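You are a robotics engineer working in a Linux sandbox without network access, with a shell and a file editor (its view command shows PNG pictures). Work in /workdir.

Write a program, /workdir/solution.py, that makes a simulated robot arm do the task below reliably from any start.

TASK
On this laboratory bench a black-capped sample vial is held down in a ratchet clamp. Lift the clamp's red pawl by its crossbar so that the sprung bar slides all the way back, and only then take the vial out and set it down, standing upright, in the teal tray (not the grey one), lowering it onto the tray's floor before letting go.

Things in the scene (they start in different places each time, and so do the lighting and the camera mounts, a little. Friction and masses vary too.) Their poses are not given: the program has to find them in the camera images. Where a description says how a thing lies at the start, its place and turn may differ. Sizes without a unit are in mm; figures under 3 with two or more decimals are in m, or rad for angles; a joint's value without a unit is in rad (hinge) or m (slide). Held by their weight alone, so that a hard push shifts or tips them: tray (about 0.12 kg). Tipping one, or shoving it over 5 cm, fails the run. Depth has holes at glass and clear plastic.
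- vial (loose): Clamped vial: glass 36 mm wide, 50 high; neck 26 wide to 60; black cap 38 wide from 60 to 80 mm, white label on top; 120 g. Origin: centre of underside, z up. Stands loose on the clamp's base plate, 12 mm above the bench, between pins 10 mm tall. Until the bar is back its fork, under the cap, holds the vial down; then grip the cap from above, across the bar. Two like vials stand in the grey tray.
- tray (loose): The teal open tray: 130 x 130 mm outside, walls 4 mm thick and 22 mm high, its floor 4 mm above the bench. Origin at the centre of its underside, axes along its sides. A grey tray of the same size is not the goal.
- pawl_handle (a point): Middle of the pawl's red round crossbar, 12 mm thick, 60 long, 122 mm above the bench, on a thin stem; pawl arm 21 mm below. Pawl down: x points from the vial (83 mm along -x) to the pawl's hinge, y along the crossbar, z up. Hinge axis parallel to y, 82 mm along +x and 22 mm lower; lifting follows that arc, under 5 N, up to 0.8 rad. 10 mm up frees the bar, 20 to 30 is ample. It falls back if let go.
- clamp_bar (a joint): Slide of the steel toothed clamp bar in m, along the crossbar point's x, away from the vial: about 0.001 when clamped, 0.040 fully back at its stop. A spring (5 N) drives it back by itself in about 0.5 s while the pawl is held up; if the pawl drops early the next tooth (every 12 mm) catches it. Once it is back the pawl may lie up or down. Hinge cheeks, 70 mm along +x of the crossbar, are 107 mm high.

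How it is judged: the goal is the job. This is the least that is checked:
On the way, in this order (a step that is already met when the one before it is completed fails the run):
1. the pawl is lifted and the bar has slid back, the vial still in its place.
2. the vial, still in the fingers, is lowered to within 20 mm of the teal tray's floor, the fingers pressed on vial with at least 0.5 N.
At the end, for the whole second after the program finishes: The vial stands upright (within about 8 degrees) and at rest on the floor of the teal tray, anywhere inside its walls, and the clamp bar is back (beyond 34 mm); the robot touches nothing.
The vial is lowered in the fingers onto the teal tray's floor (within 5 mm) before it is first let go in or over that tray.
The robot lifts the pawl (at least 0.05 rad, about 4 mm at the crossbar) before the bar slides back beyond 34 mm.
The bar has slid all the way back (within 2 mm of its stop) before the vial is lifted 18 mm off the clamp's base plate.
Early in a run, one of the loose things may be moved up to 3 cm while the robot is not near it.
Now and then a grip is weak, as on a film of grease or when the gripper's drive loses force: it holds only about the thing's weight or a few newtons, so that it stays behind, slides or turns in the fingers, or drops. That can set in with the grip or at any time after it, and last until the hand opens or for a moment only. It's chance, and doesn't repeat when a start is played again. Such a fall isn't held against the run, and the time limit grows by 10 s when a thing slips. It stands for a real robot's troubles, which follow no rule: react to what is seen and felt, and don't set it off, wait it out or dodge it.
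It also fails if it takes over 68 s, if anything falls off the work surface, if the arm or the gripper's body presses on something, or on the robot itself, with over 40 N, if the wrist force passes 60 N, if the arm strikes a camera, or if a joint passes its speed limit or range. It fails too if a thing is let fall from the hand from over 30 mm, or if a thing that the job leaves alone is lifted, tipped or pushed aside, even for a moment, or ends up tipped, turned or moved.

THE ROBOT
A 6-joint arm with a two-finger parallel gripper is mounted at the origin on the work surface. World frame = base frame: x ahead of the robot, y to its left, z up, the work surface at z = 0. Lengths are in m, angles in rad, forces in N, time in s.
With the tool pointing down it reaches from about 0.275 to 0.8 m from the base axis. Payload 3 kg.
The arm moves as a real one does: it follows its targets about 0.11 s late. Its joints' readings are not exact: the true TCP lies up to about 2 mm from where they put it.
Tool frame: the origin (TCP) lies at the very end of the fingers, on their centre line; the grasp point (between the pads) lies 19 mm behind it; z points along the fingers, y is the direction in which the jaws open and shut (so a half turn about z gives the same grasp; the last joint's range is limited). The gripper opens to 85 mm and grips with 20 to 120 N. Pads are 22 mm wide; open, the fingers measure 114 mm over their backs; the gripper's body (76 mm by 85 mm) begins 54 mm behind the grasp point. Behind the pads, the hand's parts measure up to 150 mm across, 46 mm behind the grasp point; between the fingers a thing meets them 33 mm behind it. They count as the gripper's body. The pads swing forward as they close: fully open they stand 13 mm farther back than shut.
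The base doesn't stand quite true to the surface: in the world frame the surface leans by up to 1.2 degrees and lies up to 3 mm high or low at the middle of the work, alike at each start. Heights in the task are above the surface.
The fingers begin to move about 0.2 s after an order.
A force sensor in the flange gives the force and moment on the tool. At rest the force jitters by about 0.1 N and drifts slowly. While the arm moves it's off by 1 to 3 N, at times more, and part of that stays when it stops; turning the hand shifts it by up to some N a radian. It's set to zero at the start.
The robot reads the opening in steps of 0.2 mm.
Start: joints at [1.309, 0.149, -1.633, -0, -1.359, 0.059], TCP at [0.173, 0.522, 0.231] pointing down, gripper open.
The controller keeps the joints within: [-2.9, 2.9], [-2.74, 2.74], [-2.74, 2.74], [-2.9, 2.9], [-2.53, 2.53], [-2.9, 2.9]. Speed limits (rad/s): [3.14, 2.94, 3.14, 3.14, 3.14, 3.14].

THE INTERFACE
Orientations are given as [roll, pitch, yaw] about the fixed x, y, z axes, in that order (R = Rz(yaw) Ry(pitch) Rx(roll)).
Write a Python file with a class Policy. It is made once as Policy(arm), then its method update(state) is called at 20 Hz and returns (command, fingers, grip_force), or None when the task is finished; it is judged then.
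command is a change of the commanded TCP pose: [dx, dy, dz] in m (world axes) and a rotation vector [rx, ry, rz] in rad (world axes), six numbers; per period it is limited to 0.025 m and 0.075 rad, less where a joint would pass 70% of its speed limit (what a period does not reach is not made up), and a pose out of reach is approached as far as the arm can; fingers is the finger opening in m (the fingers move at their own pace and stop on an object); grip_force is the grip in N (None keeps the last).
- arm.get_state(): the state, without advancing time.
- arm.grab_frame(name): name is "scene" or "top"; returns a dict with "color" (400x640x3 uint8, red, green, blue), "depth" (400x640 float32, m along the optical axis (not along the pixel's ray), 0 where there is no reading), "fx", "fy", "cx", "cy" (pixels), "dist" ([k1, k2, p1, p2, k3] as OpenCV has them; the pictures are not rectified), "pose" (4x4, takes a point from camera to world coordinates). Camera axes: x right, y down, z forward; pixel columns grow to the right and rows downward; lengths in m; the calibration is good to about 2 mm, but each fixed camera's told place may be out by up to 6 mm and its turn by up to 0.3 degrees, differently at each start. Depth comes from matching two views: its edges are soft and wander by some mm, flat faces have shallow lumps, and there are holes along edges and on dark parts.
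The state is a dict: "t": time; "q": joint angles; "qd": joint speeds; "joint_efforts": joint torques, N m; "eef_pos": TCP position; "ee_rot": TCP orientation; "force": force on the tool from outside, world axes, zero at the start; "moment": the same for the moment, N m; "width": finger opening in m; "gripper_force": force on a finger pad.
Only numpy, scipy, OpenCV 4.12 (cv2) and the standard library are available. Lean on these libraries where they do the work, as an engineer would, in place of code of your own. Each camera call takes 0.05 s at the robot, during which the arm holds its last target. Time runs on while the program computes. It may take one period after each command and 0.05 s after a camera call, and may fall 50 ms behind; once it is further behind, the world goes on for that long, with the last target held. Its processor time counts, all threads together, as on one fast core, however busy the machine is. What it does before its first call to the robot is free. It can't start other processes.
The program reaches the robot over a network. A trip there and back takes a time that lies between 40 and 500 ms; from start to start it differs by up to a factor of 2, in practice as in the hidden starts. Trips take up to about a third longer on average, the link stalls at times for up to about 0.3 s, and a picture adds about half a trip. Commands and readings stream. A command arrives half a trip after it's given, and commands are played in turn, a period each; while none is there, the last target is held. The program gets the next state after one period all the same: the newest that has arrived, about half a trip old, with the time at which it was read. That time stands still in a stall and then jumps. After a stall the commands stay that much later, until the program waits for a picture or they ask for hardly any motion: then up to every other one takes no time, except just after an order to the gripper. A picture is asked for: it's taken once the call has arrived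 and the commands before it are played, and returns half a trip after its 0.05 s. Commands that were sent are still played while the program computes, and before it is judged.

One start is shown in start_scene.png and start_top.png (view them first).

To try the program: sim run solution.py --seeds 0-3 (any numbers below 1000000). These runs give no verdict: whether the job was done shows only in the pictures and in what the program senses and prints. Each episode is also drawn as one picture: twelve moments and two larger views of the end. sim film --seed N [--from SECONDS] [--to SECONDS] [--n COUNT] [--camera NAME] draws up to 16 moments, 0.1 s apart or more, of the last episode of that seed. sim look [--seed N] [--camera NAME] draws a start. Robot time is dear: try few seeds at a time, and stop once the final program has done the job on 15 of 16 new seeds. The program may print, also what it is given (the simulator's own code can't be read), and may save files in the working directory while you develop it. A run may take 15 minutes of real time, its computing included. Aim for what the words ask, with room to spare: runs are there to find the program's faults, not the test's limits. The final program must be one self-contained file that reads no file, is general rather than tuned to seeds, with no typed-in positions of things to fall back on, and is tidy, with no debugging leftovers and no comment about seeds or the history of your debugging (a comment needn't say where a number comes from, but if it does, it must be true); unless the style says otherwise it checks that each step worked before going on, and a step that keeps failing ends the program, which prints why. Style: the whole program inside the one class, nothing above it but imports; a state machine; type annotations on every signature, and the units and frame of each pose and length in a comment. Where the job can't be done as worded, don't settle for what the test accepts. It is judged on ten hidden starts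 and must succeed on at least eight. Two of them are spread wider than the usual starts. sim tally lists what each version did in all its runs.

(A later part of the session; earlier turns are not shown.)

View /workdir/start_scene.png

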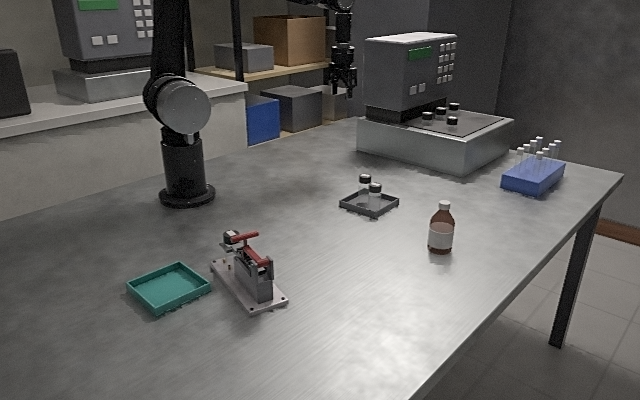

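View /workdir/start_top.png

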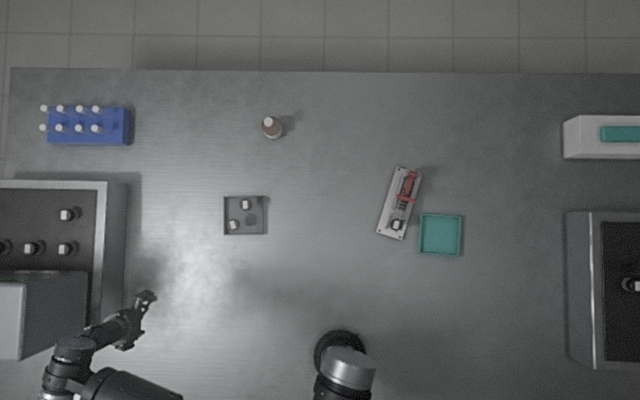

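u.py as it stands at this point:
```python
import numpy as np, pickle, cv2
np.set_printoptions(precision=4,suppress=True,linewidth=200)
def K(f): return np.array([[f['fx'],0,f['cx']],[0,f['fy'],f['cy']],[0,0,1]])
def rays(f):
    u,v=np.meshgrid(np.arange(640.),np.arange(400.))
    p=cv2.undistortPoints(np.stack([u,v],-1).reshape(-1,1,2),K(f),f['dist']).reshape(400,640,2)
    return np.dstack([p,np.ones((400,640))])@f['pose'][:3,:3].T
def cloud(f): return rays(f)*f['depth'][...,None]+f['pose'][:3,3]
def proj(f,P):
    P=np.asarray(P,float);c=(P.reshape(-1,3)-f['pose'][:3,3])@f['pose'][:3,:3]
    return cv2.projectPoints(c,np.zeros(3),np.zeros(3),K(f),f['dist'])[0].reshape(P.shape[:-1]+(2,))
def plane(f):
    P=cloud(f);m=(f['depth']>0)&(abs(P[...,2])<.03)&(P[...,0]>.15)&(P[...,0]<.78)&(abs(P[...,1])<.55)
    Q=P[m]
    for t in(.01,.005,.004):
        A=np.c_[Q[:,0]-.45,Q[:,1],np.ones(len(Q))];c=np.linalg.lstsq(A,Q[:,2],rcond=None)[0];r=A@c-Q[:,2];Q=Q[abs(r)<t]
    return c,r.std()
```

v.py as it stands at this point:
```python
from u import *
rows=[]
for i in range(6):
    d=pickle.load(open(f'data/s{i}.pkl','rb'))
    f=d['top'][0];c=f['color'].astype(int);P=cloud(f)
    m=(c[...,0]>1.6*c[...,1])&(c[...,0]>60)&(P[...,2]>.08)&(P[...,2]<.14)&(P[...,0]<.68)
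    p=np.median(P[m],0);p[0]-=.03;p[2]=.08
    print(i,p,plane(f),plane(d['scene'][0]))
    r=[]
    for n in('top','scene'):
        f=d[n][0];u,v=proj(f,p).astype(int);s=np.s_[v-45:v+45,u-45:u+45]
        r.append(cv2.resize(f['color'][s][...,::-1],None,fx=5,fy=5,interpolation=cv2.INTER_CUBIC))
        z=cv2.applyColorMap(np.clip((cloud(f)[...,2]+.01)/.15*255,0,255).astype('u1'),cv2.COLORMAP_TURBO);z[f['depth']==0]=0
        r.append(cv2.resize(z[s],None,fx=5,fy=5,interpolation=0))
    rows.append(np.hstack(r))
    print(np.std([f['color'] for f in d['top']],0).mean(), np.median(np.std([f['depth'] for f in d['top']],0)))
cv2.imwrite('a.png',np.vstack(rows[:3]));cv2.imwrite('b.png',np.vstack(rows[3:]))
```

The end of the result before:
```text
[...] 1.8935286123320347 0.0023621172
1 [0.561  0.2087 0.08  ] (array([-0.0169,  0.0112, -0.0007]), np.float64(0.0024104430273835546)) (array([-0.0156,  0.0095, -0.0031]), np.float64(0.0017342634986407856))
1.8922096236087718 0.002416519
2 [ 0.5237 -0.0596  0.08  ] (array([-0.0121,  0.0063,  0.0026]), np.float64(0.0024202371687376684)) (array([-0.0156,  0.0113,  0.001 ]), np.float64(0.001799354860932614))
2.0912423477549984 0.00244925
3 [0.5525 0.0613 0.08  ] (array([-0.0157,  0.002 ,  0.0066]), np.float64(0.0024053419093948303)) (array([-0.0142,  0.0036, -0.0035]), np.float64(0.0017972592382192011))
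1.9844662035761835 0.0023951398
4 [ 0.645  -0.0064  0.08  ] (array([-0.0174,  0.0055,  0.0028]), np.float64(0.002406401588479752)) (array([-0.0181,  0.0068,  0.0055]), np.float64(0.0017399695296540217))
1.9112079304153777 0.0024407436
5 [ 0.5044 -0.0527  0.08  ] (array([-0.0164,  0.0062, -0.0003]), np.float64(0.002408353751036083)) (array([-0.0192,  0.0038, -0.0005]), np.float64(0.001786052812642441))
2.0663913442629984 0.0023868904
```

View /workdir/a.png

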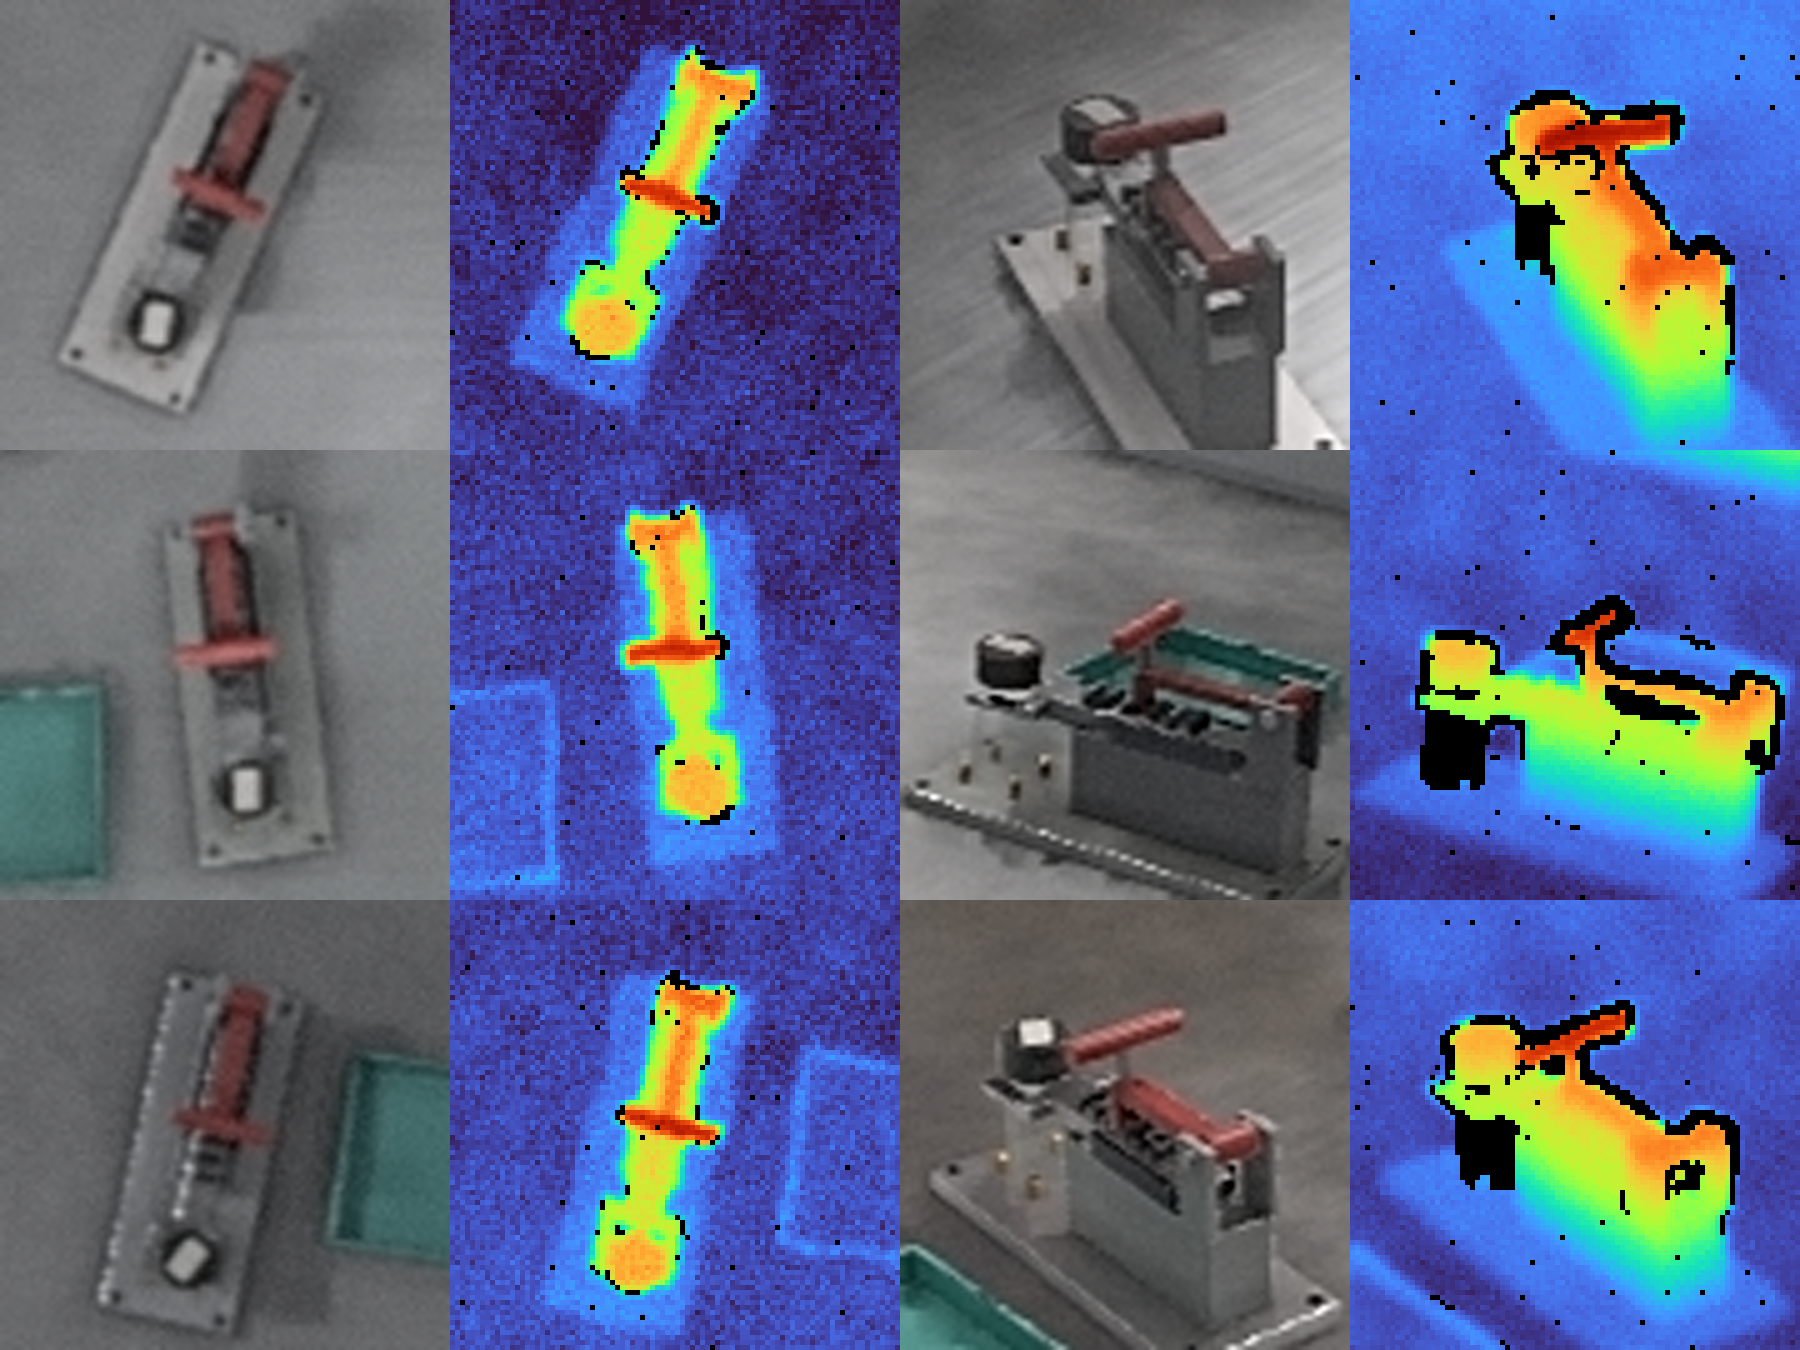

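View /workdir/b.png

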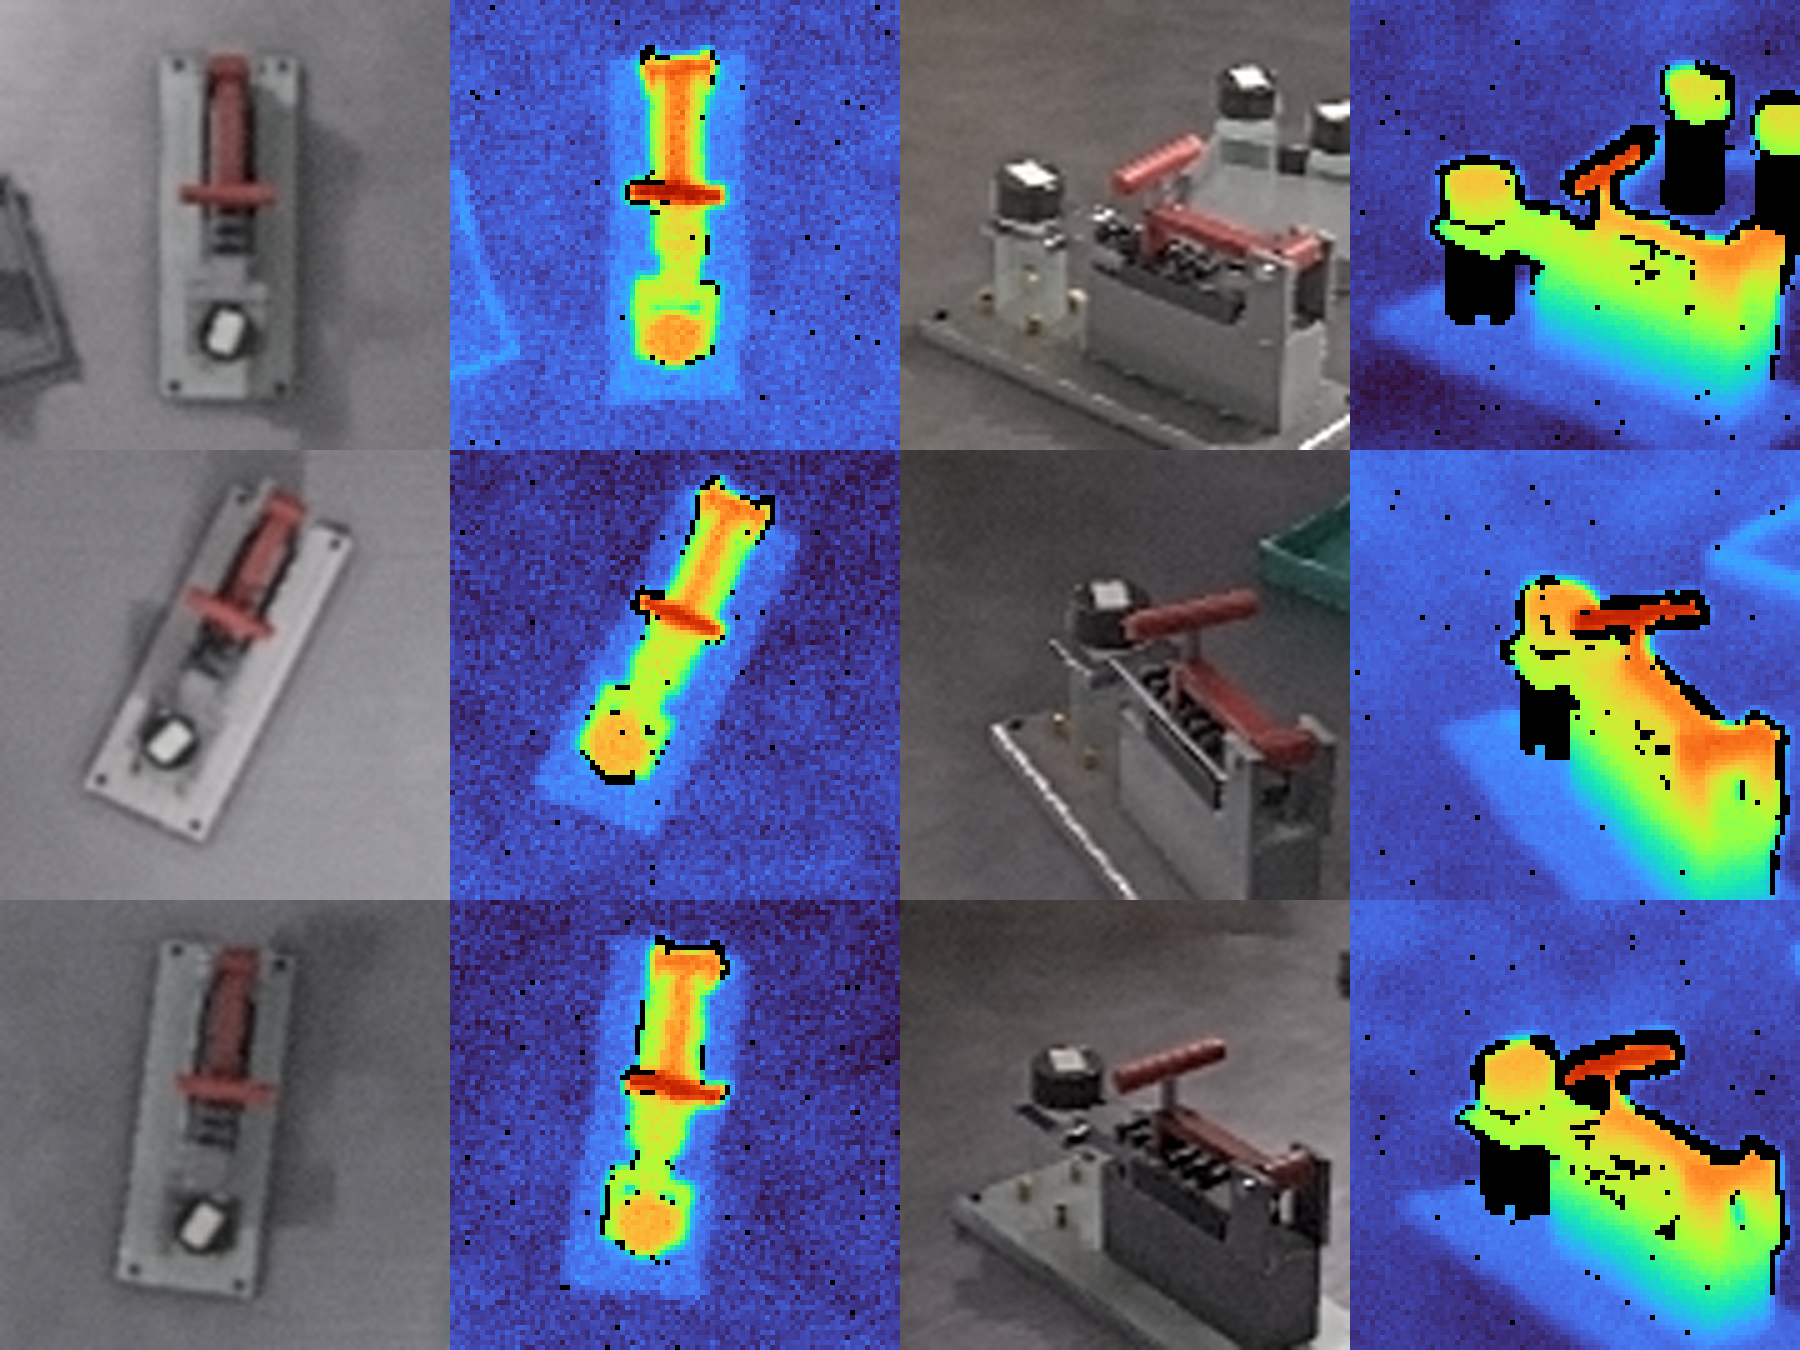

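```bash
cd /workdir; cat > v.py <<'E'
from u import *
from scipy import ndimage as ni
allp=[];ims=[]
for i in range(6):
    d=pickle.load(open(f'data/s{i}.pkl','rb'))
    for n in('top','scene'):
      for f in d[n][:2]:
        c,_=plane(f);R=rays(f);o=f['pose'][:3,3];P=cloud(f)
        H=lambda P:P[...,2]-(c[0]*(P[...,0]-.45)+c[1]*P[...,1]+c[2])
        h=H(P);h[f['depth']==0]=np.nan
        at=lambda z:o+R*((z-H(o))/(H(o+R)-H(o)))[...,None]
        C=f['color'].astype(float);red=(C[...,0]-C[...,1:].max(-1))/(C[...,0]+10)
        m=(red>.25)&(h>.115)&(h<.14)&(P[...,0]>.25)&(abs(P[...,1])<.5)&(abs(C[...,1]-C[...,2])<.12*C[...,0])
        p=np.median(P[m],0);m&=np.linalg.norm(P-p,axis=-1)<.04;p=P[m].mean(0)
        ey=np.linalg.svd(P[m][:,:2]-p[:2])[2][0];ey*=np.sign(ey[1]);ex=np.array([ey[1],-ey[0]])
        A=at(.122)[...,:2];x=(A-p[:2])@ex;y=(A-p[:2])@ey
        k=(red>.2)&(abs(x)<(.011 if n=='top' else .02))&(abs(y)<.05)
        q=A[k].mean(0)
        print(i,n,m.sum(),p,q,'h %.4f'%np.median(h[m]),'yaw %.3f'%np.arctan2(ex[1],ex[0]),np.median(red[m]).round(2),np.median(C[m],0))
        if n=='top':
            x=(P[...,:2]-q)@ex;y=(P[...,:2]-q)@ey
            k=(abs(x)<.12)&(abs(y)<.04)&(h>.055);Q=P[k][:,:2];e=np.linalg.svd(Q-Q.mean(0),full_matrices=0)[2][0];ex=e*np.sign(e@ex);ey=np.array([-ex[1],ex[0]])
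            x=(P[...,:2]-q)@ex;y=(P[...,:2]-q)@ey
            k=(np.hypot(x+.083,y)<.03)&(h>.083);cp=P[k][:,:2].mean(0)
            A=at(.092)[...,:2];l=np.linalg.norm(A-cp,axis=-1)<.016;g=C.mean(-1)[l];w=np.clip(g-(g.max()+g.min())/2,0,None);lb=w@A[l]/w.sum()
            print('    yaw %.3f'%np.arctan2(ex[1],ex[0]),'cap',np.array([x[k].mean(),y[k].mean(),np.median(h[k]),(lb-q)@ex,(lb-q)@ey,(Q.mean(0)-q)@ey]),k.sum())
            k=(abs(x)<.14)&(abs(y)<.06)&np.isfinite(h);allp.append(np.c_[x[k],y[k],h[k]])
a=np.vstack(allp)
from scipy.stats import binned_statistic_2d as b
r=b(a[:,0],a[:,1],a[:,2],'median',[np.arange(-.136,.13,.004),np.arange(-.048,.05,.004)])
for x,row in zip(r.x_edge,r.statistic):print('%4d'%round(x*1e3+2),' '.join('%3.0f'%(v*1e3) for v in row))
E
python v.py
```

```text
0 top 47 [ 0.5684 -0.1088  0.1185] [ 0.5681 -0.1102] h 0.1229 yaw -0.363 0.37 [127.  79.  79.]
    yaw -0.432 cap [-0.0845  0.0011  0.0907 -0.0835  0.0005  0.0006] 106
0 top 39 [ 0.5677 -0.1095  0.1175] [ 0.568 -0.11 ] h 0.1224 yaw -0.342 0.37 [131.  79.  80.]
    yaw -0.435 cap [-0.0842 -0.001   0.0893 -0.0832  0.0002 -0.001 ] 100
0 scene 65 [ 0.5639 -0.1132  0.1284] [ 0.5651 -0.1131] h 0.1218 yaw -0.329 0.31 [73. 47. 47.]
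0 scene 66 [ 0.5626 -0.1146  0.1279] [ 0.5646 -0.1133] h 0.1217 yaw -0.363 0.31 [72.5 46.  46. ]
1 top 36 [0.5757 0.2062 0.1209] [0.5755 0.2026] h 0.1213 yaw 0.024 0.37 [155.5  96.   95. ]
    yaw 0.114 cap [-0.0824  0.0026  0.0889 -0.0842  0.0036  0.0022] 98
1 top 41 [0.5742 0.2054 0.1215] [0.5741 0.202 ] h 0.1222 yaw 0.047 0.35 [161. 100. 100.]
    yaw 0.097 cap [-0.0814  0.0021  0.0916 -0.0828  0.0026  0.0029] 108
1 scene 23 [0.5761 0.1935 0.1176] [0.5783 0.1966] h 0.1209 yaw 0.184 0.43 [107.  57.  56.]
1 scene 17 [0.5758 0.1913 0.1184] [0.5784 0.1961] h 0.1223 yaw 0.178 0.4 [113.  65.  64.]
2 top 37 [ 0.5223 -0.0494  0.1232] [ 0.5219 -0.0522] h 0.1223 yaw -0.252 0.36 [95. 57. 58.]
    yaw -0.209 cap [-0.0843  0.0017  0.0897 -0.084   0.002   0.0034] 88
2 top 37 [ 0.5207 -0.0488  0.1231] [ 0.521 -0.052] h 0.1217 yaw -0.234 0.36 [94. 56. 57.]
    yaw -0.197 cap [-0.0837  0.0028  0.0894 -0.083   0.0029  0.0032] 80
2 scene 48 [ 0.5133 -0.0499  0.1203] [ 0.5126 -0.0486] h 0.1212 yaw -0.178 0.44 [120.5  61.5  58.5]
2 scene 50 [ 0.5123 -0.0502  0.1191] [ 0.5131 -0.0495] h 0.1200 yaw -0.139 0.45 [115.5  58.   55.5]
3 top 39 [0.5706 0.0608 0.1273] [0.5702 0.059 ] h 0.1226 yaw -0.046 0.37 [125.  76.  76.]
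    yaw 0.006 cap [-0.0869  0.0033  0.0896 -0.0838  0.0023  0.0029] 73
3 top 38 [0.5704 0.0611 0.1277] [0.57   0.0588] h 0.1235 yaw -0.056 0.38 [124.5  74.5  74.5]
    yaw -0.002 cap [-0.0862  0.0029  0.0899 -0.0836  0.0018  0.0029] 81
3 scene 35 [0.5669 0.0647 0.1148] [0.5667 0.0642] h 0.1201 yaw 0.151 0.42 [168.  89.  86.]
3 scene 35 [0.5671 0.0643 0.1149] [0.5663 0.0645] h 0.1206 yaw 0.165 0.41 [169.  92.  89.]
4 top 30 [ 0.6766 -0.0053  0.1204] [ 0.6772 -0.0044] h 0.1219 yaw -0.378 0.38 [154.  92.  93.]
    yaw -0.453 cap [-0.0844  0.0002  0.0898 -0.083  -0.0009 -0.0002] 102
4 top 29 [ 0.6766 -0.0041  0.1215] [ 0.6769 -0.0044] h 0.1221 yaw -0.363 0.38 [153.  92.  92.]
    yaw -0.455 cap [-0.0834 -0.0006  0.0906 -0.0827 -0.0009 -0.0003] 90
4 scene 64 [ 0.6765 -0.0084  0.1232] [ 0.6772 -0.0075] h 0.1223 yaw -0.446 0.48 [85.  38.5 38. ]
4 scene 70 [ 0.6776 -0.007   0.123 ] [ 0.6775 -0.0073] h 0.1220 yaw -0.383 0.47 [85.  39.  38.5]
5 top 51 [ 0.5278 -0.0482  0.1211] [ 0.5276 -0.0476] h 0.1235 yaw -0.237 0.37 [110.  68.  69.]
    yaw -0.168 cap [-0.0826  0.0023  0.091  -0.0839 -0.0006  0.0022] 98
5 top 47 [ 0.5273 -0.0471  0.1207] [ 0.5271 -0.0473] h 0.1226 yaw -0.222 0.37 [112.  70.  71.]
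    yaw -0.161 cap [-0.082   0.0024  0.0904 -0.0834 -0.0003  0.0024] 94
5 scene 48 [ 0.5246 -0.0466  0.1191] [ 0.5272 -0.0517] h 0.1212 yaw -0.135 0.46 [75.5 38.5 38. ]
5 scene 46 [ 0.5266 -0.0481  0.1202] [ 0.5275 -0.0516] h 0.1226 yaw -0.081 0.48 [74.5 35.  35. ]
-134   0   1  -1   1  -0   1  -0   2  -0   0   0   2  -1   0  -1   1  -0   1   1   2  -0  -1   1  -0
-130   1   1  -0   2   1  -0   0   2   2   2   0   2   2   3   1   3   4   1   1   3   2   2   4  -1
-126  -0   1   4   3   4   3   4   3   5   4   5   3   6   5   6   4   6   8   8   8   6   6   7   4
-122   1   5   7   7  10   9  10  10  10  10  11  12  10  10  13  10  11  11  11  13  12  12  10   6
-118   3   9  11  11  12  12  11  13  11  11  11  12  13  14  12  13  13  14  13  13  14  13  12   7
-114   2   7  10  11  11  12  13  11  12  13  13  13  13  12  13  13  13  13  13  12  12  13  11   7
-110   1   7  10  11  11  11  13  12  12  12  13  13  11  13  13  13  12  12  12  13  14  14  11   8
-106   1   8  12  11  10  11  12  13  12  16  15  15  21  18  14  16  14  12  11  12  13  12  12   7
-102   3   8  11  12  11  12  14  14  20  26  19  73  79  67  29  17  18  16  14  11  11  12  12   8
 -98   2   9  10  12  13  14  17  27  31  66  86  87  90  89  80  66  31  26  15  13  12  12  13   7
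 -94   2   8  10  12  12  18  29  46  75  86  90  90  91  91  89  82  56  47  36  15  15  12  10   7
 -90   0   7  10  13  14  24  51  65  85  88  92  92  92  93  90  89  81  66  55  23  13  13  10   6
 -86   3   8  11  12  13  19  59  73  86  90  91  91  91  91  90  88  85  72  55  20  15  13  10   5
 -82   4   9  11  13  15  29  59  77  87  91  90  92  92  91  91  91  85  71  51  17  16  11  13   8
 -78   3   8  11  14  13  23  60  75  87  91  91  93  91  92  91  88  82  73  57  25  15  14  11   6
 -74   2   9   9  14  15  25  58  73  84  86  90  90  93  91  89  85  78  70  52  30  14  11  10   9
 -70   3   6  12  14  13  29  59  69  71  77  84  87  89  89  84  77  72  66  57  27  14  13  10   7
 -66   1   9  11  14  14  18  52  67  61  58  69  85  85  84  55  58  60  65  59  26  13  12  10   9
 -62   5   9  10  16  13  33  61  68  63  59  62  74  76  71  58  54  64  67  56  25  15  12   9   6
 -58   4   8  11  12  22  18  59  69  70  69  70  73  73  72  70  67  69  69  60  33  14  13  11   6
 -54   2   7  10  15  14  29  56  60  64  69  73  73  74  74  73  71  71  66  58  24  16  12  12   7
 -50   0   8  11  12  15  24  36  47  52  65  69  73  72  71  69  71  61  57  53  20  12  12  11   8
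 -46   2   9   9  12  15  17  18  23  37  59  71  72  71  72  68  57  38  42  24  21  14  11   9   9
 -42   3   8  10  11  13  13  15  19  32  52  70  71  73  74  65  47  23  19  18  13  13  12  10   6
 -38   4   7  11  11  11  12  13  16  26  59  70  72  74  73  68  52  16  15  13  13  11  11  12   8
 -34   3   8   9  12  11  13  12  20  46  64  71  73  73  73  70  51  28  14  13  13  10  13  10   9
 -30   1   5  11  12  13  11  15  25  57  65  73  77  79  76  74  64  40  24  12  12  12  12  11   7
 -26   1   6   8  11  13  12  15  28  58  68  77  77  76  76  72  68  43  22  13  13  12  11  10   7
 -22   1   5   8  12  13  12  13  35  53  70  74  76  77  75  73  69  54  18  16  12  12  11  11   8
 -18   2   6   9  13  11  12  17  36  61  71  76  77  76  77  75  69  53  30  13  11  12  12  10   6
 -14   2   8  11  10  11  11  16  36  58  68  74  76  77  76  75  67  51  26  15  14  12  12  13   8
 -10   1   5   9  11  13  14  18  29  57  69  75  78  77  77  74  68  45  25  14  11  14  11  10   8
  -6   2   7   9  11  11  16  15  32  66  77  85  86  86  84  80  79  72  30  15  11  12  12  12   7
  -2   3   9  10  15  16  49  98 105 102 115 122 121 122 121 118 115 105 108  97  15  14  12  12   5
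   2   2   6  12  11  15  56 111  98 118 122 123 124 125 123 124 122 120 118  66  41  16  13  13   4
   6   2  10  15  15  40  85  36 101 104 111 114 112 116 116 113 107 112 112  96  16  14  12   8   3
  10   5   8  13  14  15  14  19  84  94  87  97 104 104 104 100 101  92  88  93  21  10  14  11   7
  14   5   5  13  15  23  33  36  77  73  79  92 100 101 100  92  82  74  62  61  21  13  13   8   4
  18   6   8  13  13  16  28  27  60  66  78  91  97  99  96  86  75  65  50  31  15  12  11  11   5
  22   4  12  11  14  17  15  18  57  67  81  82  96 100  94  82  72  63  24  18  13  13  10   8   4
  26   3   9  12  13  13  17  20  49  63  75  81  98  99  95  79  72  61  30  15  12  12  12  12   6
  30   4  10  12  13  13  16  25  20  57  70  82  95  99  95  84  72  59  23  12  14  11  12   9   7
  34   2   9  11  13  12  13  17  32  52  73  84  97 100  96  84  73  60  30  15  11  13  12   9   5
  38   3   9  10  13  12  13  15  25  63  74  85  96  99  99  85  71  62  38  13  13  11  12  11   5
  42   3   6  12  11  12  15  18  37  57  73  82  98  98  98  82  74  64  28  16  12  14  11   9   8
  46   1   8  10  13  14  13  15  28  65  74  89  96  98  96  86  72  64  40  15  13  12  12  11   5
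  50   2   8  11  12  12  15  15  34  63  74  82  97 101  96  81  70  65  36  16  12  12  12  12   9
  54   3   7  11  12  13  12  17  29  64  72  84  97  99  96  83  74  63  35  17  14  11  11  10   9
  58   3   8  11  12  13  12  15  37  60  70  79  95  99  97  83  72  62  30  15  14   9  10  10   9
  62   4   8  12  11  13  14  15  32  55  70  83  96  99  97  84  71  60  39  15  13  11  11   9   8
  66   4   8  12  12  14  15  16  30  57  69  82  91 100  98  90  71  60  38  15  13  11  12  11   6
  70   3   8  11  13  14  13  16  42  67  71  80  94 100  97  85  71  74  54  17  12  11  12  10   8
  74   2   9  13  13  14  16  23  63  85  84  87  99 104 101  96  86  90  67  14  10  13  10  11   8
  78   3   9  13  14  14  17  18  81  99 103 101 105 105 106 103 101 100  85  14  12  12  11  10   8
  82   5   8  12  13  15  15  30  90 103 104 105 105 104 104 104 101 101  82  20  11  11  13  11   7
  86   4   7  11  15  17  17  29  79  99 102 101  96  98  95  94  96  89  84  17  13  13  12  11   8
  90   4   8  13  14  17  14  20  86  86  84  86  80  84  88  85  89  85  70  26  14  13  12  12   9
  94   4  10  12  15  14  14  25  83  74  79 nan  69  71  67  64  68  82  41  18  13  13  13  11   8
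  98   4   8  12  14  21  13  13  12  52  66  57  50  47  61  54  57  65  50  16  14  11  12  10   7
 102   2   6  12  12  14   9  17  42  44  37  32  40  31  31  53  22  36  25  13  10  11  10  10   5
 106   2   4   5   8  10   7   7   7  30  40  28  23  17  22  20  16  30  17   9   5   7   4   6   5
 110   2   2   1   3   3   5   6   7  19   9  10   9   7   5  12  15  12  13   3   2   5   1   1  -1
 114   1  -1   1   3   0   2   1   4   2   3   1   4   1   3   6   2   3   1   1   2   2  -1   2   0
 118  -1   0  -0   1   1   2   2   1  -0   0   1   2   1   2   1   3   2   2   1   1   0   2  -1  -0
 122  -1  -1   1   1   0   0   3   1   1   2   1  -0   1  -1   0   1   2   1  -0   0   1   0   0  -0
 126  -1   1   2   2  -0  -2   0  -1   2  -0  -1  -1  -0  -1  -0  -0   0  -0   1   1  -2   1   2  -0
```

```bash
cd /workdir; cat > solution.py <<'E'
from typing import Any, Callable, Generator, NamedTuple, Optional

import cv2
import numpy as np
from scipy import ndimage
from scipy.spatial.transform import Rotation


class Policy:
    """Frees a vial from a ratchet clamp and stands it in the teal tray.

    A state machine: each state is a generator that yields once per control period and returns
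    the name of the next state.

    Units are m, rad, N and s throughout. Frames:
      world  the robot's base frame;
      bench  the world frame levelled so that the work surface is z = 0 (used unless stated);
      clamp  on the bench under the crossbar's middle, x from the vial to the hinge, z up;
      tool   at the TCP, z along the fingers, y along the jaws' travel.
    """

    Motion = Generator[None, None, None]
    Checked = Generator[None, None, bool]
    State = Generator[None, None, str]

    class Failure(Exception):
        """A step cannot be done; the message says why."""

    class View(NamedTuple):
        """One picture, in the bench frame."""

        color: np.ndarray  # per pixel: red, green, blue, 0 to 255
        points: np.ndarray  # per pixel: m, bench frame, NaN without depth
        rays: np.ndarray  # per pixel: direction of sight, bench frame
        origin: np.ndarray  # the camera's place, m, bench frame

    PERIOD = 0.05  # s
    MAX_TRIES = 4

    # The things: heights in m above the bench, other lengths in m.
    CROSSBAR_HEIGHT = 0.122
    CROSSBAR_LENGTH = 0.060
    HINGE_TO_CROSSBAR = np.array([-0.082, 0.0, 0.022])  # m, clamp frame, pawl down
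    VIAL_SEAT = np.array([-0.083, 0.0, 0.012])  # m, clamp frame, the vial's underside
    VIAL_HEIGHT = 0.080
    CAP_WIDTH = 0.038
    TRAY_WIDTH = 0.130
    TRAY_FLOOR = 0.004
    TRAY_RIM = 0.022

    # The hand.
    OPEN = 0.085  # m between the pads
    PAWL_GRIP = 20.0  # N
    VIAL_GRIP = 25.0  # N
    PAWL_ANGLE = 0.36  # rad, raises the crossbar 27 mm
    CROSSBAR_DEPTH = 0.019  # m from the crossbar's axis down to the TCP
    CAP_DEPTH = 0.030  # m from the top of the cap down to the TCP
    TRAVEL_HEIGHT = 0.19  # m, TCP above the bench with the hand empty
    CLEARANCE = 0.012  # m between the carried vial and what it passes over

    def __init__(self, arm: Any) -> None:
        cv2.setNumThreads(1)
        self.arm = arm
        self.states: dict[str, Callable[[], Policy.State]] = {
            "survey": self._survey,
            "grip_pawl": self._grip_pawl,
            "lift_pawl": self._lift_pawl,
            "check_bar": self._check_bar,
            "grip_vial": self._grip_vial,
            "carry_vial": self._carry_vial,
            "lower_vial": self._lower_vial,
            "check_vial": self._check_vial,
        }
        self.running = self._survey()
        self.failures: dict[str, int] = {}
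        self.sensed: dict[str, Any] = {}
        self.forces: list[np.ndarray] = []  # N, world axes, one per period

        self.bench_rot = Rotation.identity()  # bench to world
        self.bench_pos = np.zeros(3)  # the bench frame's origin, m, world frame
        self.pixel_rays: dict[str, np.ndarray] = {}  # camera frame, at unit depth
        self.levels: dict[str, np.ndarray] = {}  # 4x4, m: world as a camera tells it, to bench

        self.pos = np.zeros(3)  # TCP target, m, bench frame
        self.rot = Rotation.identity()  # TCP target, tool to bench
        self.sent: Optional[tuple[np.ndarray, Rotation]] = None  # last target, m, world frame
        self.fingers = self.OPEN  # m
        self.grip = self.PAWL_GRIP  # N

        self.clamp_pos = np.zeros(3)  # m, bench frame
        self.clamp_rot = Rotation.identity()  # clamp to bench
        self.tray_pos = np.zeros(3)  # middle of the floor, m, bench frame
        self.tray_rot = Rotation.identity()  # tray to bench
        self.vial = np.zeros(3)  # middle of the underside, m, bench frame
        self.first_view: Optional[Policy.View] = None
        self.last_view: Optional[Policy.View] = None

    def update(self, state: dict[str, Any]) -> Optional[tuple[np.ndarray, float, float]]:
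        """Runs the state machine for one period."""
        self.sensed = state
        self.forces.append(np.array(state["force"]))
        if self.sent is None:
            self.pos = np.array(state["eef_pos"])
            self.rot = Rotation.from_euler("xyz", state["ee_rot"])
            self.sent = self._world_target()
        while True:
            try:
                next(self.running)
                break
            except StopIteration as transition:
                if transition.value == "done":
                    print("Done: the bar is back and the vial stands in the teal tray.")
                    return None
                self.running = self.states[transition.value]()
            except self.Failure as failure:
                print(f"Giving up: {failure}.")
                return None
        pos, rot = self._world_target()
        command = np.r_[pos - self.sent[0], (rot * self.sent[1].inv()).as_rotvec()]
        self.sent = pos, rot
        return command, self.fingers, self.grip

    def _retry(self, state: str, reason: str) -> str:
        """Counts a failed check and names the state to go on from, unless it keeps failing."""
        self.failures[reason] = self.failures.get(reason, 0) + 1
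        if self.failures[reason] >= self.MAX_TRIES:
            raise self.Failure(f"{reason}, {self.MAX_TRIES} times")
        print(f"Trying again at {self.sensed['t']:.1f} s: {reason}.")
        return state

    # ---------------------------------------------------------------- states

    def _survey(self) -> State:
        """Finds the bench, the clamp and the tray."""
        yield
        self.levels.clear()
        top = self._look("top", 2)
        if not self._find_clamp(top):
            return self._retry("survey", "the clamp with its vial is not seen")
        if not self._find_tray(top):
            return self._retry("survey", "the teal tray is not seen")
        self.first_view = top
        self._place_bench(self._look("scene"))
        return "grip_pawl"

    def _grip_pawl(self) -> State:
        """Grips the crossbar by its ends, and learns by touch where the clamp's middle is."""
        rot = self._hand_down(self.clamp_rot.apply([1, 0, 0]), self.clamp_pos)
        grasp = self._at_height(self.clamp_pos, self.CROSSBAR_HEIGHT - self.CROSSBAR_DEPTH)
        self.fingers, self.grip = self.OPEN, self.PAWL_GRIP
        yield from self._travel(grasp, rot)
        yield from self._move(grasp + [0, 0, 0.03])
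        if (yield from self._feel_down(grasp[2], 0.025, 6.0)):
            return self._retry("grip_pawl", "the fingers met something above the crossbar")
        if not (yield from self._close_on(self.CROSSBAR_LENGTH)):
            yield from self._release(self.OPEN)
            return self._retry("grip_pawl", "the fingers missed the crossbar")
        self._set_bench(self.bench_pos + self.bench_rot.apply(self.pos - grasp), self.bench_rot)
        return "lift_pawl"

    def _lift_pawl(self) -> State:
        """Holds the pawl up while the bar runs back, then lays it down again."""
        hinge = self.pos - self.clamp_rot.apply(self.HINGE_TO_CROSSBAR)  # m, bench frame
        yield from self._swing(hinge, 0.0, self.PAWL_ANGLE)
        yield from self._wait(1.5)
        if not self._holds(self.CROSSBAR_LENGTH):
            yield from self._release(self.OPEN)
            return self._retry("grip_pawl", "the crossbar slipped from the fingers")
        yield from self._swing(hinge, self.PAWL_ANGLE, 0.08)
        yield from self._release(self.OPEN)
        return "check_bar"

    def _check_bar(self) -> State:
        """Sees that the fork has left the vial, and where the vial and the tray are now."""
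        yield from self._stand_aside()
        view = self.last_view = self._look("top", 2)
        if not self._find_tray(view) or not self._find_seated_vial(view):
            return self._retry("check_bar", "the vial or the tray is not seen")
        if not self._bar_is_back(view):
            return self._retry("grip_pawl", "the bar is not back")
        return "grip_vial"

    def _grip_vial(self) -> State:
        """Grips the standing vial's cap from above, across the bar."""
        rot = self._hand_down(self.clamp_rot.apply([1, 0, 0]), self.vial)
        grasp = self.vial + [0, 0, self.VIAL_HEIGHT - self.CAP_DEPTH]  # m, bench frame
        self.fingers, self.grip = self.OPEN, self.VIAL_GRIP
        yield from self._travel(grasp, rot)
        yield from self._move(grasp + [0, 0, 0.035])
        if (yield from self._feel_down(grasp[2], 0.03, 6.0)):
            return self._retry("check_vial", "the fingers met something above the vial")
        if not (yield from self._close_on(self.CAP_WIDTH)):
            yield from self._release(self.OPEN)
            return self._retry("check_vial", "the fingers missed the cap")
        return "carry_vial"

    def _carry_vial(self) -> State:
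        """Lifts the vial and carries it to above the middle of the tray."""
        self.hold = self.pos - self.vial
        for point in (self.vial, self.tray_pos):
            yield from self._move(self._at_height(point, 0.036) + self.hold, speed=0.08)
        return "lower_vial"

    def _lower_vial(self) -> State:
        """Lowers the vial until the tray's floor is felt, and lets go."""
        floor = self.TRAY_FLOOR + self.hold[2]
        if not (yield from self._feel_down(floor + 0.004, 0.015, 3.0)):
            yield from self._feel_down(floor - 0.008, 0.004, 2.0)
        yield from self._release(self.OPEN)
        return "check_vial"

    def _check_vial(self) -> State:
        yield from self._stand_aside()
        self._look("top", 2)
        return "done"

    # ---------------------------------------------------------------- motion

    def _world_target(self) -> tuple[np.ndarray, Rotation]:
        """The TCP target, m, world frame."""
        return self.bench_pos + self.bench_rot.apply(self.pos), self.bench_rot * self.rot

    def _set_bench(self, origin: np.ndarray, rot: Rotation) -> None:
        """Puts the bench frame at origin (m, world frame) without moving the arm."""
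        pos, tool = self._world_target()
        self.bench_pos, self.bench_rot = origin, rot
        self.pos, self.rot = rot.inv().apply(pos - origin), rot.inv() * tool

    def _tcp(self) -> np.ndarray:
        """The TCP as last read, m, bench frame."""
        return self.bench_rot.inv().apply(self.sensed["eef_pos"] - self.bench_pos)

    def _force(self, periods: int = 3) -> np.ndarray:
        """The mean force on the tool over the last periods, N, bench axes."""
        return self.bench_rot.inv().apply(np.mean(self.forces[-periods:], axis=0))

    def _holds(self, width: float) -> bool:
        """Whether the closed fingers are kept apart by a thing of this width (m)."""
        return abs(self.sensed["width"] - width) < 0.005

    @staticmethod
    def _at_height(point: np.ndarray, height: float) -> np.ndarray:
        """The point at another height, m, bench frame."""
        return np.array([point[0], point[1], height])

    @staticmethod
    def _hand_down(along: np.ndarray, place: np.ndarray) -> Rotation:
        """Tool down, jaws across a direction, wrist least turned at place (m, bench frame)."""
        x, y = along[:2] if along[:2] @ place[:2] > 0 else -along[:2]
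        return Rotation.from_euler("xyz", [np.pi, 0.0, np.arctan2(y, x)])

    def _ease(self, duration: float) -> np.ndarray:
        """Shares of a path, one per period, with a soft start and stop."""
        steps = int(np.ceil(duration / self.PERIOD))
        return (1 - np.cos(np.pi * np.arange(1, steps + 1) / steps)) / 2

    def _wait(self, duration: float) -> Motion:
        for _ in range(round(duration / self.PERIOD)):
            yield

    def _settle(self) -> Motion:
        """Waits until the readings show the arm at rest at its target."""
        for _ in range(30):
            yield
            arrived = np.linalg.norm(self._tcp() - self.pos) < 0.001
            if arrived and np.abs(self.sensed["qd"]).max() < 0.015:
                return

    def _move(self, goal: np.ndarray, rot: Optional[Rotation] = None,
              speed: float = 0.25) -> Motion:
        """Moves the TCP straight to goal (m, bench frame) at a mean speed (m/s) at most."""
        start, start_rot = self.pos, self.rot
        turn = np.zeros(3) if rot is None else (rot * start_rot.inv()).as_rotvec()
        cruise = max(np.linalg.norm(goal - start) / speed, np.linalg.norm(turn) / 0.8)  # s
        for share in self._ease(max(cruise, np.sqrt(cruise), self.PERIOD)):
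            self.pos = start + share * (goal - start)
            self.rot = Rotation.from_rotvec(share * turn) * start_rot
            yield

    def _travel(self, goal: np.ndarray, rot: Rotation) -> Motion:
        """Takes the empty hand up and over to above goal (m, bench frame)."""
        if self.pos[2] < self.TRAVEL_HEIGHT:
            yield from self._move(self._at_height(self.pos, self.TRAVEL_HEIGHT))
        yield from self._move(self._at_height(goal, self.TRAVEL_HEIGHT), rot)

    def _stand_aside(self) -> Motion:
        """Swings the arm out of the top camera's sight of the clamp and the tray."""
        side = np.sign(np.cross(self.tray_pos, self.clamp_pos)[2])
        bearing = np.arctan2(self.clamp_pos[1], self.clamp_pos[0]) + side * 0.6  # rad
        place = 0.42 * np.array([np.cos(bearing), np.sin(bearing), 0.0])  # m, bench frame
        yield from self._travel(place, self._hand_down(place, place))
        yield from self._settle()

    def _swing(self, hinge: np.ndarray, start: float, end: float) -> Motion:
        """Follows the pawl's arc about hinge (m, bench frame) between two angles (rad)."""
        for share in self._ease(1.0):
            pawl = self.clamp_rot * Rotation.from_euler("y", start + share * (end - start))
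            self.pos = hinge + pawl.apply(self.HINGE_TO_CROSSBAR)
            yield

    def _feel_down(self, height: float, speed: float, limit: float) -> Checked:
        """Sinks to height (m, bench frame); stops and is true if pushed up by limit (N)."""
        yield from self._settle()
        free = self._force()[2]
        for _ in range(int((self.pos[2] - height) / speed / self.PERIOD) + 20):
            self.pos = self._at_height(self.pos, max(height, self.pos[2] - speed * self.PERIOD))
            yield
            if self._force(1)[2] - free > limit:
                self.pos = self._at_height(self.pos, self._tcp()[2])
                return True
            if self._tcp()[2] < height + 0.0005:
                break
        return False

    def _close_on(self, width: float) -> Checked:
        """Closes on a thing of this width (m), giving way to the pad that touches it first."""
        yield from self._settle()
        free = self._force()
        jaws = self.rot.apply([0, 1, 0])
        self.fingers = min(self.OPEN, width + 0.02)
        calm = 0
        for _ in range(100):
            self.fingers = self.fingers - 0.0008 if self.fingers > width - 0.003 else width - 0.015
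            push = (self._force(1) - free) @ jaws  # N
            if abs(push) > 0.8:
                self.pos = self.pos + jaws * np.clip(push * 1.5e-5, -0.0003, 0.0003)
            yield
            if self.sensed["width"] < width - 0.008:
                return False
            gripped = self.fingers < width - 0.01 and self._holds(width)
            calm = calm + 1 if gripped and abs(push) < 2.0 else 0
            if calm >= 10:
                break
        return self._holds(width)

    def _release(self, opening: float) -> Motion:
        """Opens the fingers to opening (m)."""
        self.fingers = opening
        for _ in range(60):
            yield
            if self.sensed["width"] > opening - 0.003:
                return
        raise self.Failure("the fingers do not open")

    # ---------------------------------------------------------------- sight

    def _look(self, camera: str, count: int = 1) -> View:
        """Averages count pictures. A camera's first look levels it against the bench."""
        frames = [self.arm.grab_frame(camera) for _ in range(count)]
        frame = frames[0]
        if camera not in self.pixel_rays:
            rows, columns = frame["depth"].shape
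            pixels = np.mgrid[:columns, :rows].T.reshape(-1, 1, 2).astype(np.float32)
            matrix = np.array([[frame["fx"], 0, frame["cx"]], [0, frame["fy"], frame["cy"]],
                               [0, 0, 1]])
            flat = cv2.undistortPoints(pixels, matrix, np.asarray(frame["dist"]))
            self.pixel_rays[camera] = cv2.convertPointsToHomogeneous(flat).reshape(rows, columns, 3)
        depths = np.array([each["depth"] for each in frames])
        readings = np.count_nonzero(depths, axis=0)
        depth = (depths.sum(axis=0) / np.where(readings, readings, np.nan))[..., None]  # m
        pose = np.asarray(frame["pose"])
        if camera not in self.levels:
            sample = (self.pixel_rays[camera] * depth)[::3, ::3].reshape(-1, 3)
            self.levels[camera] = self._level(sample @ pose[:3, :3].T + pose[:3, 3])
        pose = self.levels[camera] @ pose
        rays = self.pixel_rays[camera] @ pose[:3, :3].T
        color = np.mean([each["color"] for each in frames], axis=0, dtype=np.float32)
        return self.View(color, pose[:3, 3] + rays * depth, rays, pose[:3, 3])

    def _level(self, points: np.ndarray) -> np.ndarray:
        """The 4x4 transform that takes the surface among points (m, world frame) to z = 0."""
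        points = points[self._in_reach(points)]
        normal, middle = np.array([0.0, 0.0, 1.0]), np.zeros(3)
        for margin in (0.03, 0.01, 0.005, 0.004):  # m from the plane
            near = points[np.abs((points - middle) @ normal) < margin]
            if len(near) < 100:
                raise self.Failure("the bench is not seen")
            middle = near.mean(axis=0)
            normal = np.linalg.eigh(np.cov(near.T))[1][:, 0]
            normal = normal * np.sign(normal[2])
        level = np.eye(4)
        level[:3, :3] = Rotation.align_vectors([[0, 0, 1]], [normal])[0].as_matrix()
        level[2, 3] = -normal @ middle
        return level

    def _place_bench(self, scene: View) -> None:
        """Ties the bench frame to the world by the mean of what the two cameras tell."""
        crossbar = self._at_height(self.clamp_pos, self.CROSSBAR_HEIGHT)  # m, bench frame
        seen = {"top": crossbar}
        second = self._find_crossbar(scene)
        if second is not None and np.linalg.norm(second - crossbar) < 0.025:
            seen["scene"] = second
        to_world = np.linalg.inv([self.levels[camera] for camera in seen])
        place = np.mean([each[:3] @ np.r_[point, 1] for each, point in zip(to_world, seen.values())],
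                        axis=0)  # m, world frame
        rot = Rotation.from_matrix(to_world[:, :3, :3]).mean()
        self._set_bench(place - rot.apply(crossbar), rot)

    @staticmethod
    def _in_reach(points: np.ndarray) -> np.ndarray:
        """Which points (m, bench or world frame) lie ahead of the robot, about within reach."""
        radius = np.hypot(points[..., 0], points[..., 1])
        return (points[..., 0] > 0.1) & (radius > 0.2) & (radius < 0.85)

    @staticmethod
    def _on_plane(view: View, height: float) -> np.ndarray:
        """Where each pixel's ray comes to a height, m, bench frame."""
        return view.origin + view.rays * ((height - view.origin[2]) / view.rays[..., 2:])

    @staticmethod
    def _blobs(mask: np.ndarray, least: int) -> list[np.ndarray]:
        """Masks of the patches of at least so many pixels, largest first, small gaps bridged."""
        labels, _ = ndimage.label(ndimage.binary_dilation(mask))
        sizes = np.bincount(labels[mask])
        return [mask & (labels == label) for label in np.argsort(-sizes) if sizes[label] >= least]

    def _in_clamp(self, points: np.ndarray) -> np.ndarray:
        """The x, y and z (m, clamp frame) of points (m, bench frame)."""
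        return np.moveaxis((points - self.clamp_pos) @ self.clamp_rot.as_matrix(), -1, 0)

    def _find_crossbar(self, view: View) -> Optional[np.ndarray]:
        """The middle of the red crossbar with the pawl down, m, bench frame."""
        r, g, b = np.moveaxis(view.color, -1, 0)
        red = (r - np.maximum(g, b) > 0.2 * (r + 10)) & (np.abs(g - b) < 0.2 * r)
        level = np.abs(view.points[..., 2] - self.CROSSBAR_HEIGHT - 0.003) < 0.010
        plane = self._on_plane(view, self.CROSSBAR_HEIGHT)
        for blob in self._blobs(red & level & self._in_reach(view.points), 10):
            middle = plane[blob].mean(axis=0)
            axes = np.linalg.eigh(np.cov(plane[blob][:, :2].T))[1]
            across, along = np.abs((plane[red] - middle)[:, :2] @ axes).T  # m
            bar = plane[red][(across < 0.014) & (along < 0.05)]
            if 0.75 < np.ptp(bar[:, :2] @ axes[:, 1]) / self.CROSSBAR_LENGTH < 1.5:
                return bar.mean(axis=0)
        return None

    def _find_clamp(self, view: View) -> bool:
        """Sets the clamp's pose from its crossbar and the line of its tall parts."""
        crossbar = self._find_crossbar(view)
        if crossbar is None:
            return False
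        distance = np.linalg.norm((view.points - crossbar)[..., :2], axis=-1)  # m
        tall = self._blobs((distance < 0.12) & (view.points[..., 2] > 0.06), 200)
        if not tall:
            return False
        body = view.points[tall[0] & (view.points[..., 2] > 0.082)]  # cap, pawl and cheeks
        middle = body[:, :2].mean(axis=0)
        axis = np.linalg.eigh(np.cov(body[:, :2].T))[1][:, 1]
        along = (body - crossbar)[:, :2] @ axis  # m
        axis = axis * np.sign(np.median(along[np.abs(np.abs(along) - 0.035) < 0.02]))
        self.clamp_pos = np.r_[middle + axis * ((crossbar[:2] - middle) @ axis), 0.0]
        self.clamp_rot = Rotation.from_euler("z", np.arctan2(axis[1], axis[0]))
        return self._find_seated_vial(view)

    def _find_seated_vial(self, view: View) -> bool:
        """Sets the vial's place if its cap is seen above the clamp's seat."""
        seat = self.clamp_pos + self.clamp_rot.apply(self.VIAL_SEAT)  # m, bench frame
        offset = view.points - seat - [0, 0, self.VIAL_HEIGHT]
        cap = (np.linalg.norm(offset[..., :2], axis=-1) < 0.028) & (np.abs(offset[..., 2]) < 0.009)
        if cap.sum() < 40:
            return False
        self.vial = self._under_label(view, self._at_height(view.points[cap].mean(axis=0), seat[2]))
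        return True

    def _under_label(self, view: View, rough: np.ndarray) -> np.ndarray:
        """Centres a standing vial's rough place (m, bench frame) under its white label."""
        plane = self._on_plane(view, rough[2] + self.VIAL_HEIGHT)
        cap = np.linalg.norm((plane - rough)[..., :2], axis=-1) < 0.016
        grey = view.color[cap].mean(axis=1)
        white = np.clip(grey - (grey.min() + grey.max()) / 2, 1e-6, None)
        return self._at_height(np.average(plane[cap], axis=0, weights=white), rough[2])

    def _find_tray(self, view: View) -> bool:
        """Sets the tray's pose from a low teal square of its size."""
        r, g, b = np.moveaxis(view.color, -1, 0)
        teal = (np.minimum(g, b) - r > 0.15 * (g + 10)) & (b < 1.15 * g)
        plane = self._on_plane(view, self.TRAY_RIM)
        for blob in self._blobs(teal & self._in_reach(plane) & ~(view.points[..., 2] > 0.04), 500):
            middle, sides, angle = cv2.minAreaRect(plane[blob][:, :2].astype(np.float32))
            if np.allclose(sides, self.TRAY_WIDTH, atol=0.02):
                self.tray_pos = np.r_[middle, self.TRAY_FLOOR]
                self.tray_rot = Rotation.from_euler("z", angle, degrees=True)
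                return True
        return False

    def _bar_is_back(self, view: View) -> bool:
        return True
E
cat > tail.py <<'E'


import pickle as _pk
_Base = Policy
class Policy(_Base):
    def __init__(s, arm):
        s.L=[]; s.F=[]; s.name='survey'
        class A:
            def grab_frame(a,n):
                f=arm.grab_frame(n); s.F.append((s.sensed['t'],n,f)); return f
            def get_state(a): return arm.get_state()
        super().__init__(A())
        np.set_printoptions(precision=4,suppress=True)
        def wrap(n,f):
            def g():
                s.name=n; s.t0=s.sensed['t']; print('%.1f'%s.t0,n,'w %.4f'%s.sensed['width'],'bench',s.bench_pos,'vial',s.vial,'tray',s.tray_pos[:2]); return f()
            return g
        s.states={n:wrap(n,f) for n,f in s.states.items()}
    def hook(s,r): return r
    def update(s,st):
        try: r=super().update(st)
        except Exception:
            import traceback; print(traceback.format_exc()); r=None
        s.L.append(dict(st,name=s.name,tgt=s.sent[0],fing=s.fingers))
        if r is None or (st['t']>66 and len(s.L)%40==0):
            h=int(abs(s.F[0][2]['pose'][0,3])*1e7)%100000
            _pk.dump((s.L,s.F),open(f'/workdir/data/r{h}.pkl','wb')); print('log',h)
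        return r and s.hook(r)
E
cat > lg.py <<'E'
from u import *
import sys
L,F=pickle.load(open(f'data/r{sys.argv[1]}.pkl','rb'))
a,b,k=float(sys.argv[2]),float(sys.argv[3]),int(sys.argv[4])
f=lambda v,p='%6.1f':' '.join(p%x for x in v)
for l in [l for l in L if a<=l['t']<=b][::k]: print('%5.2f %-10s'%(l['t'],l['name']),f(l['eef_pos']*1e3),'|e',f((l['tgt']-l['eef_pos'])*1e3,'%4.1f'),'|F',f(l['force'],'%5.1f'),'|M',f(l['moment'],'%5.2f'),'|',f([l['fing']*1e3,l['width']*1e3,l['gripper_force']],'%4.1f'))
E
cat solution.py tail.py > dev.py; sim run dev.py --seeds 0; python lg.py 65776 3 60 4; ls pics
```

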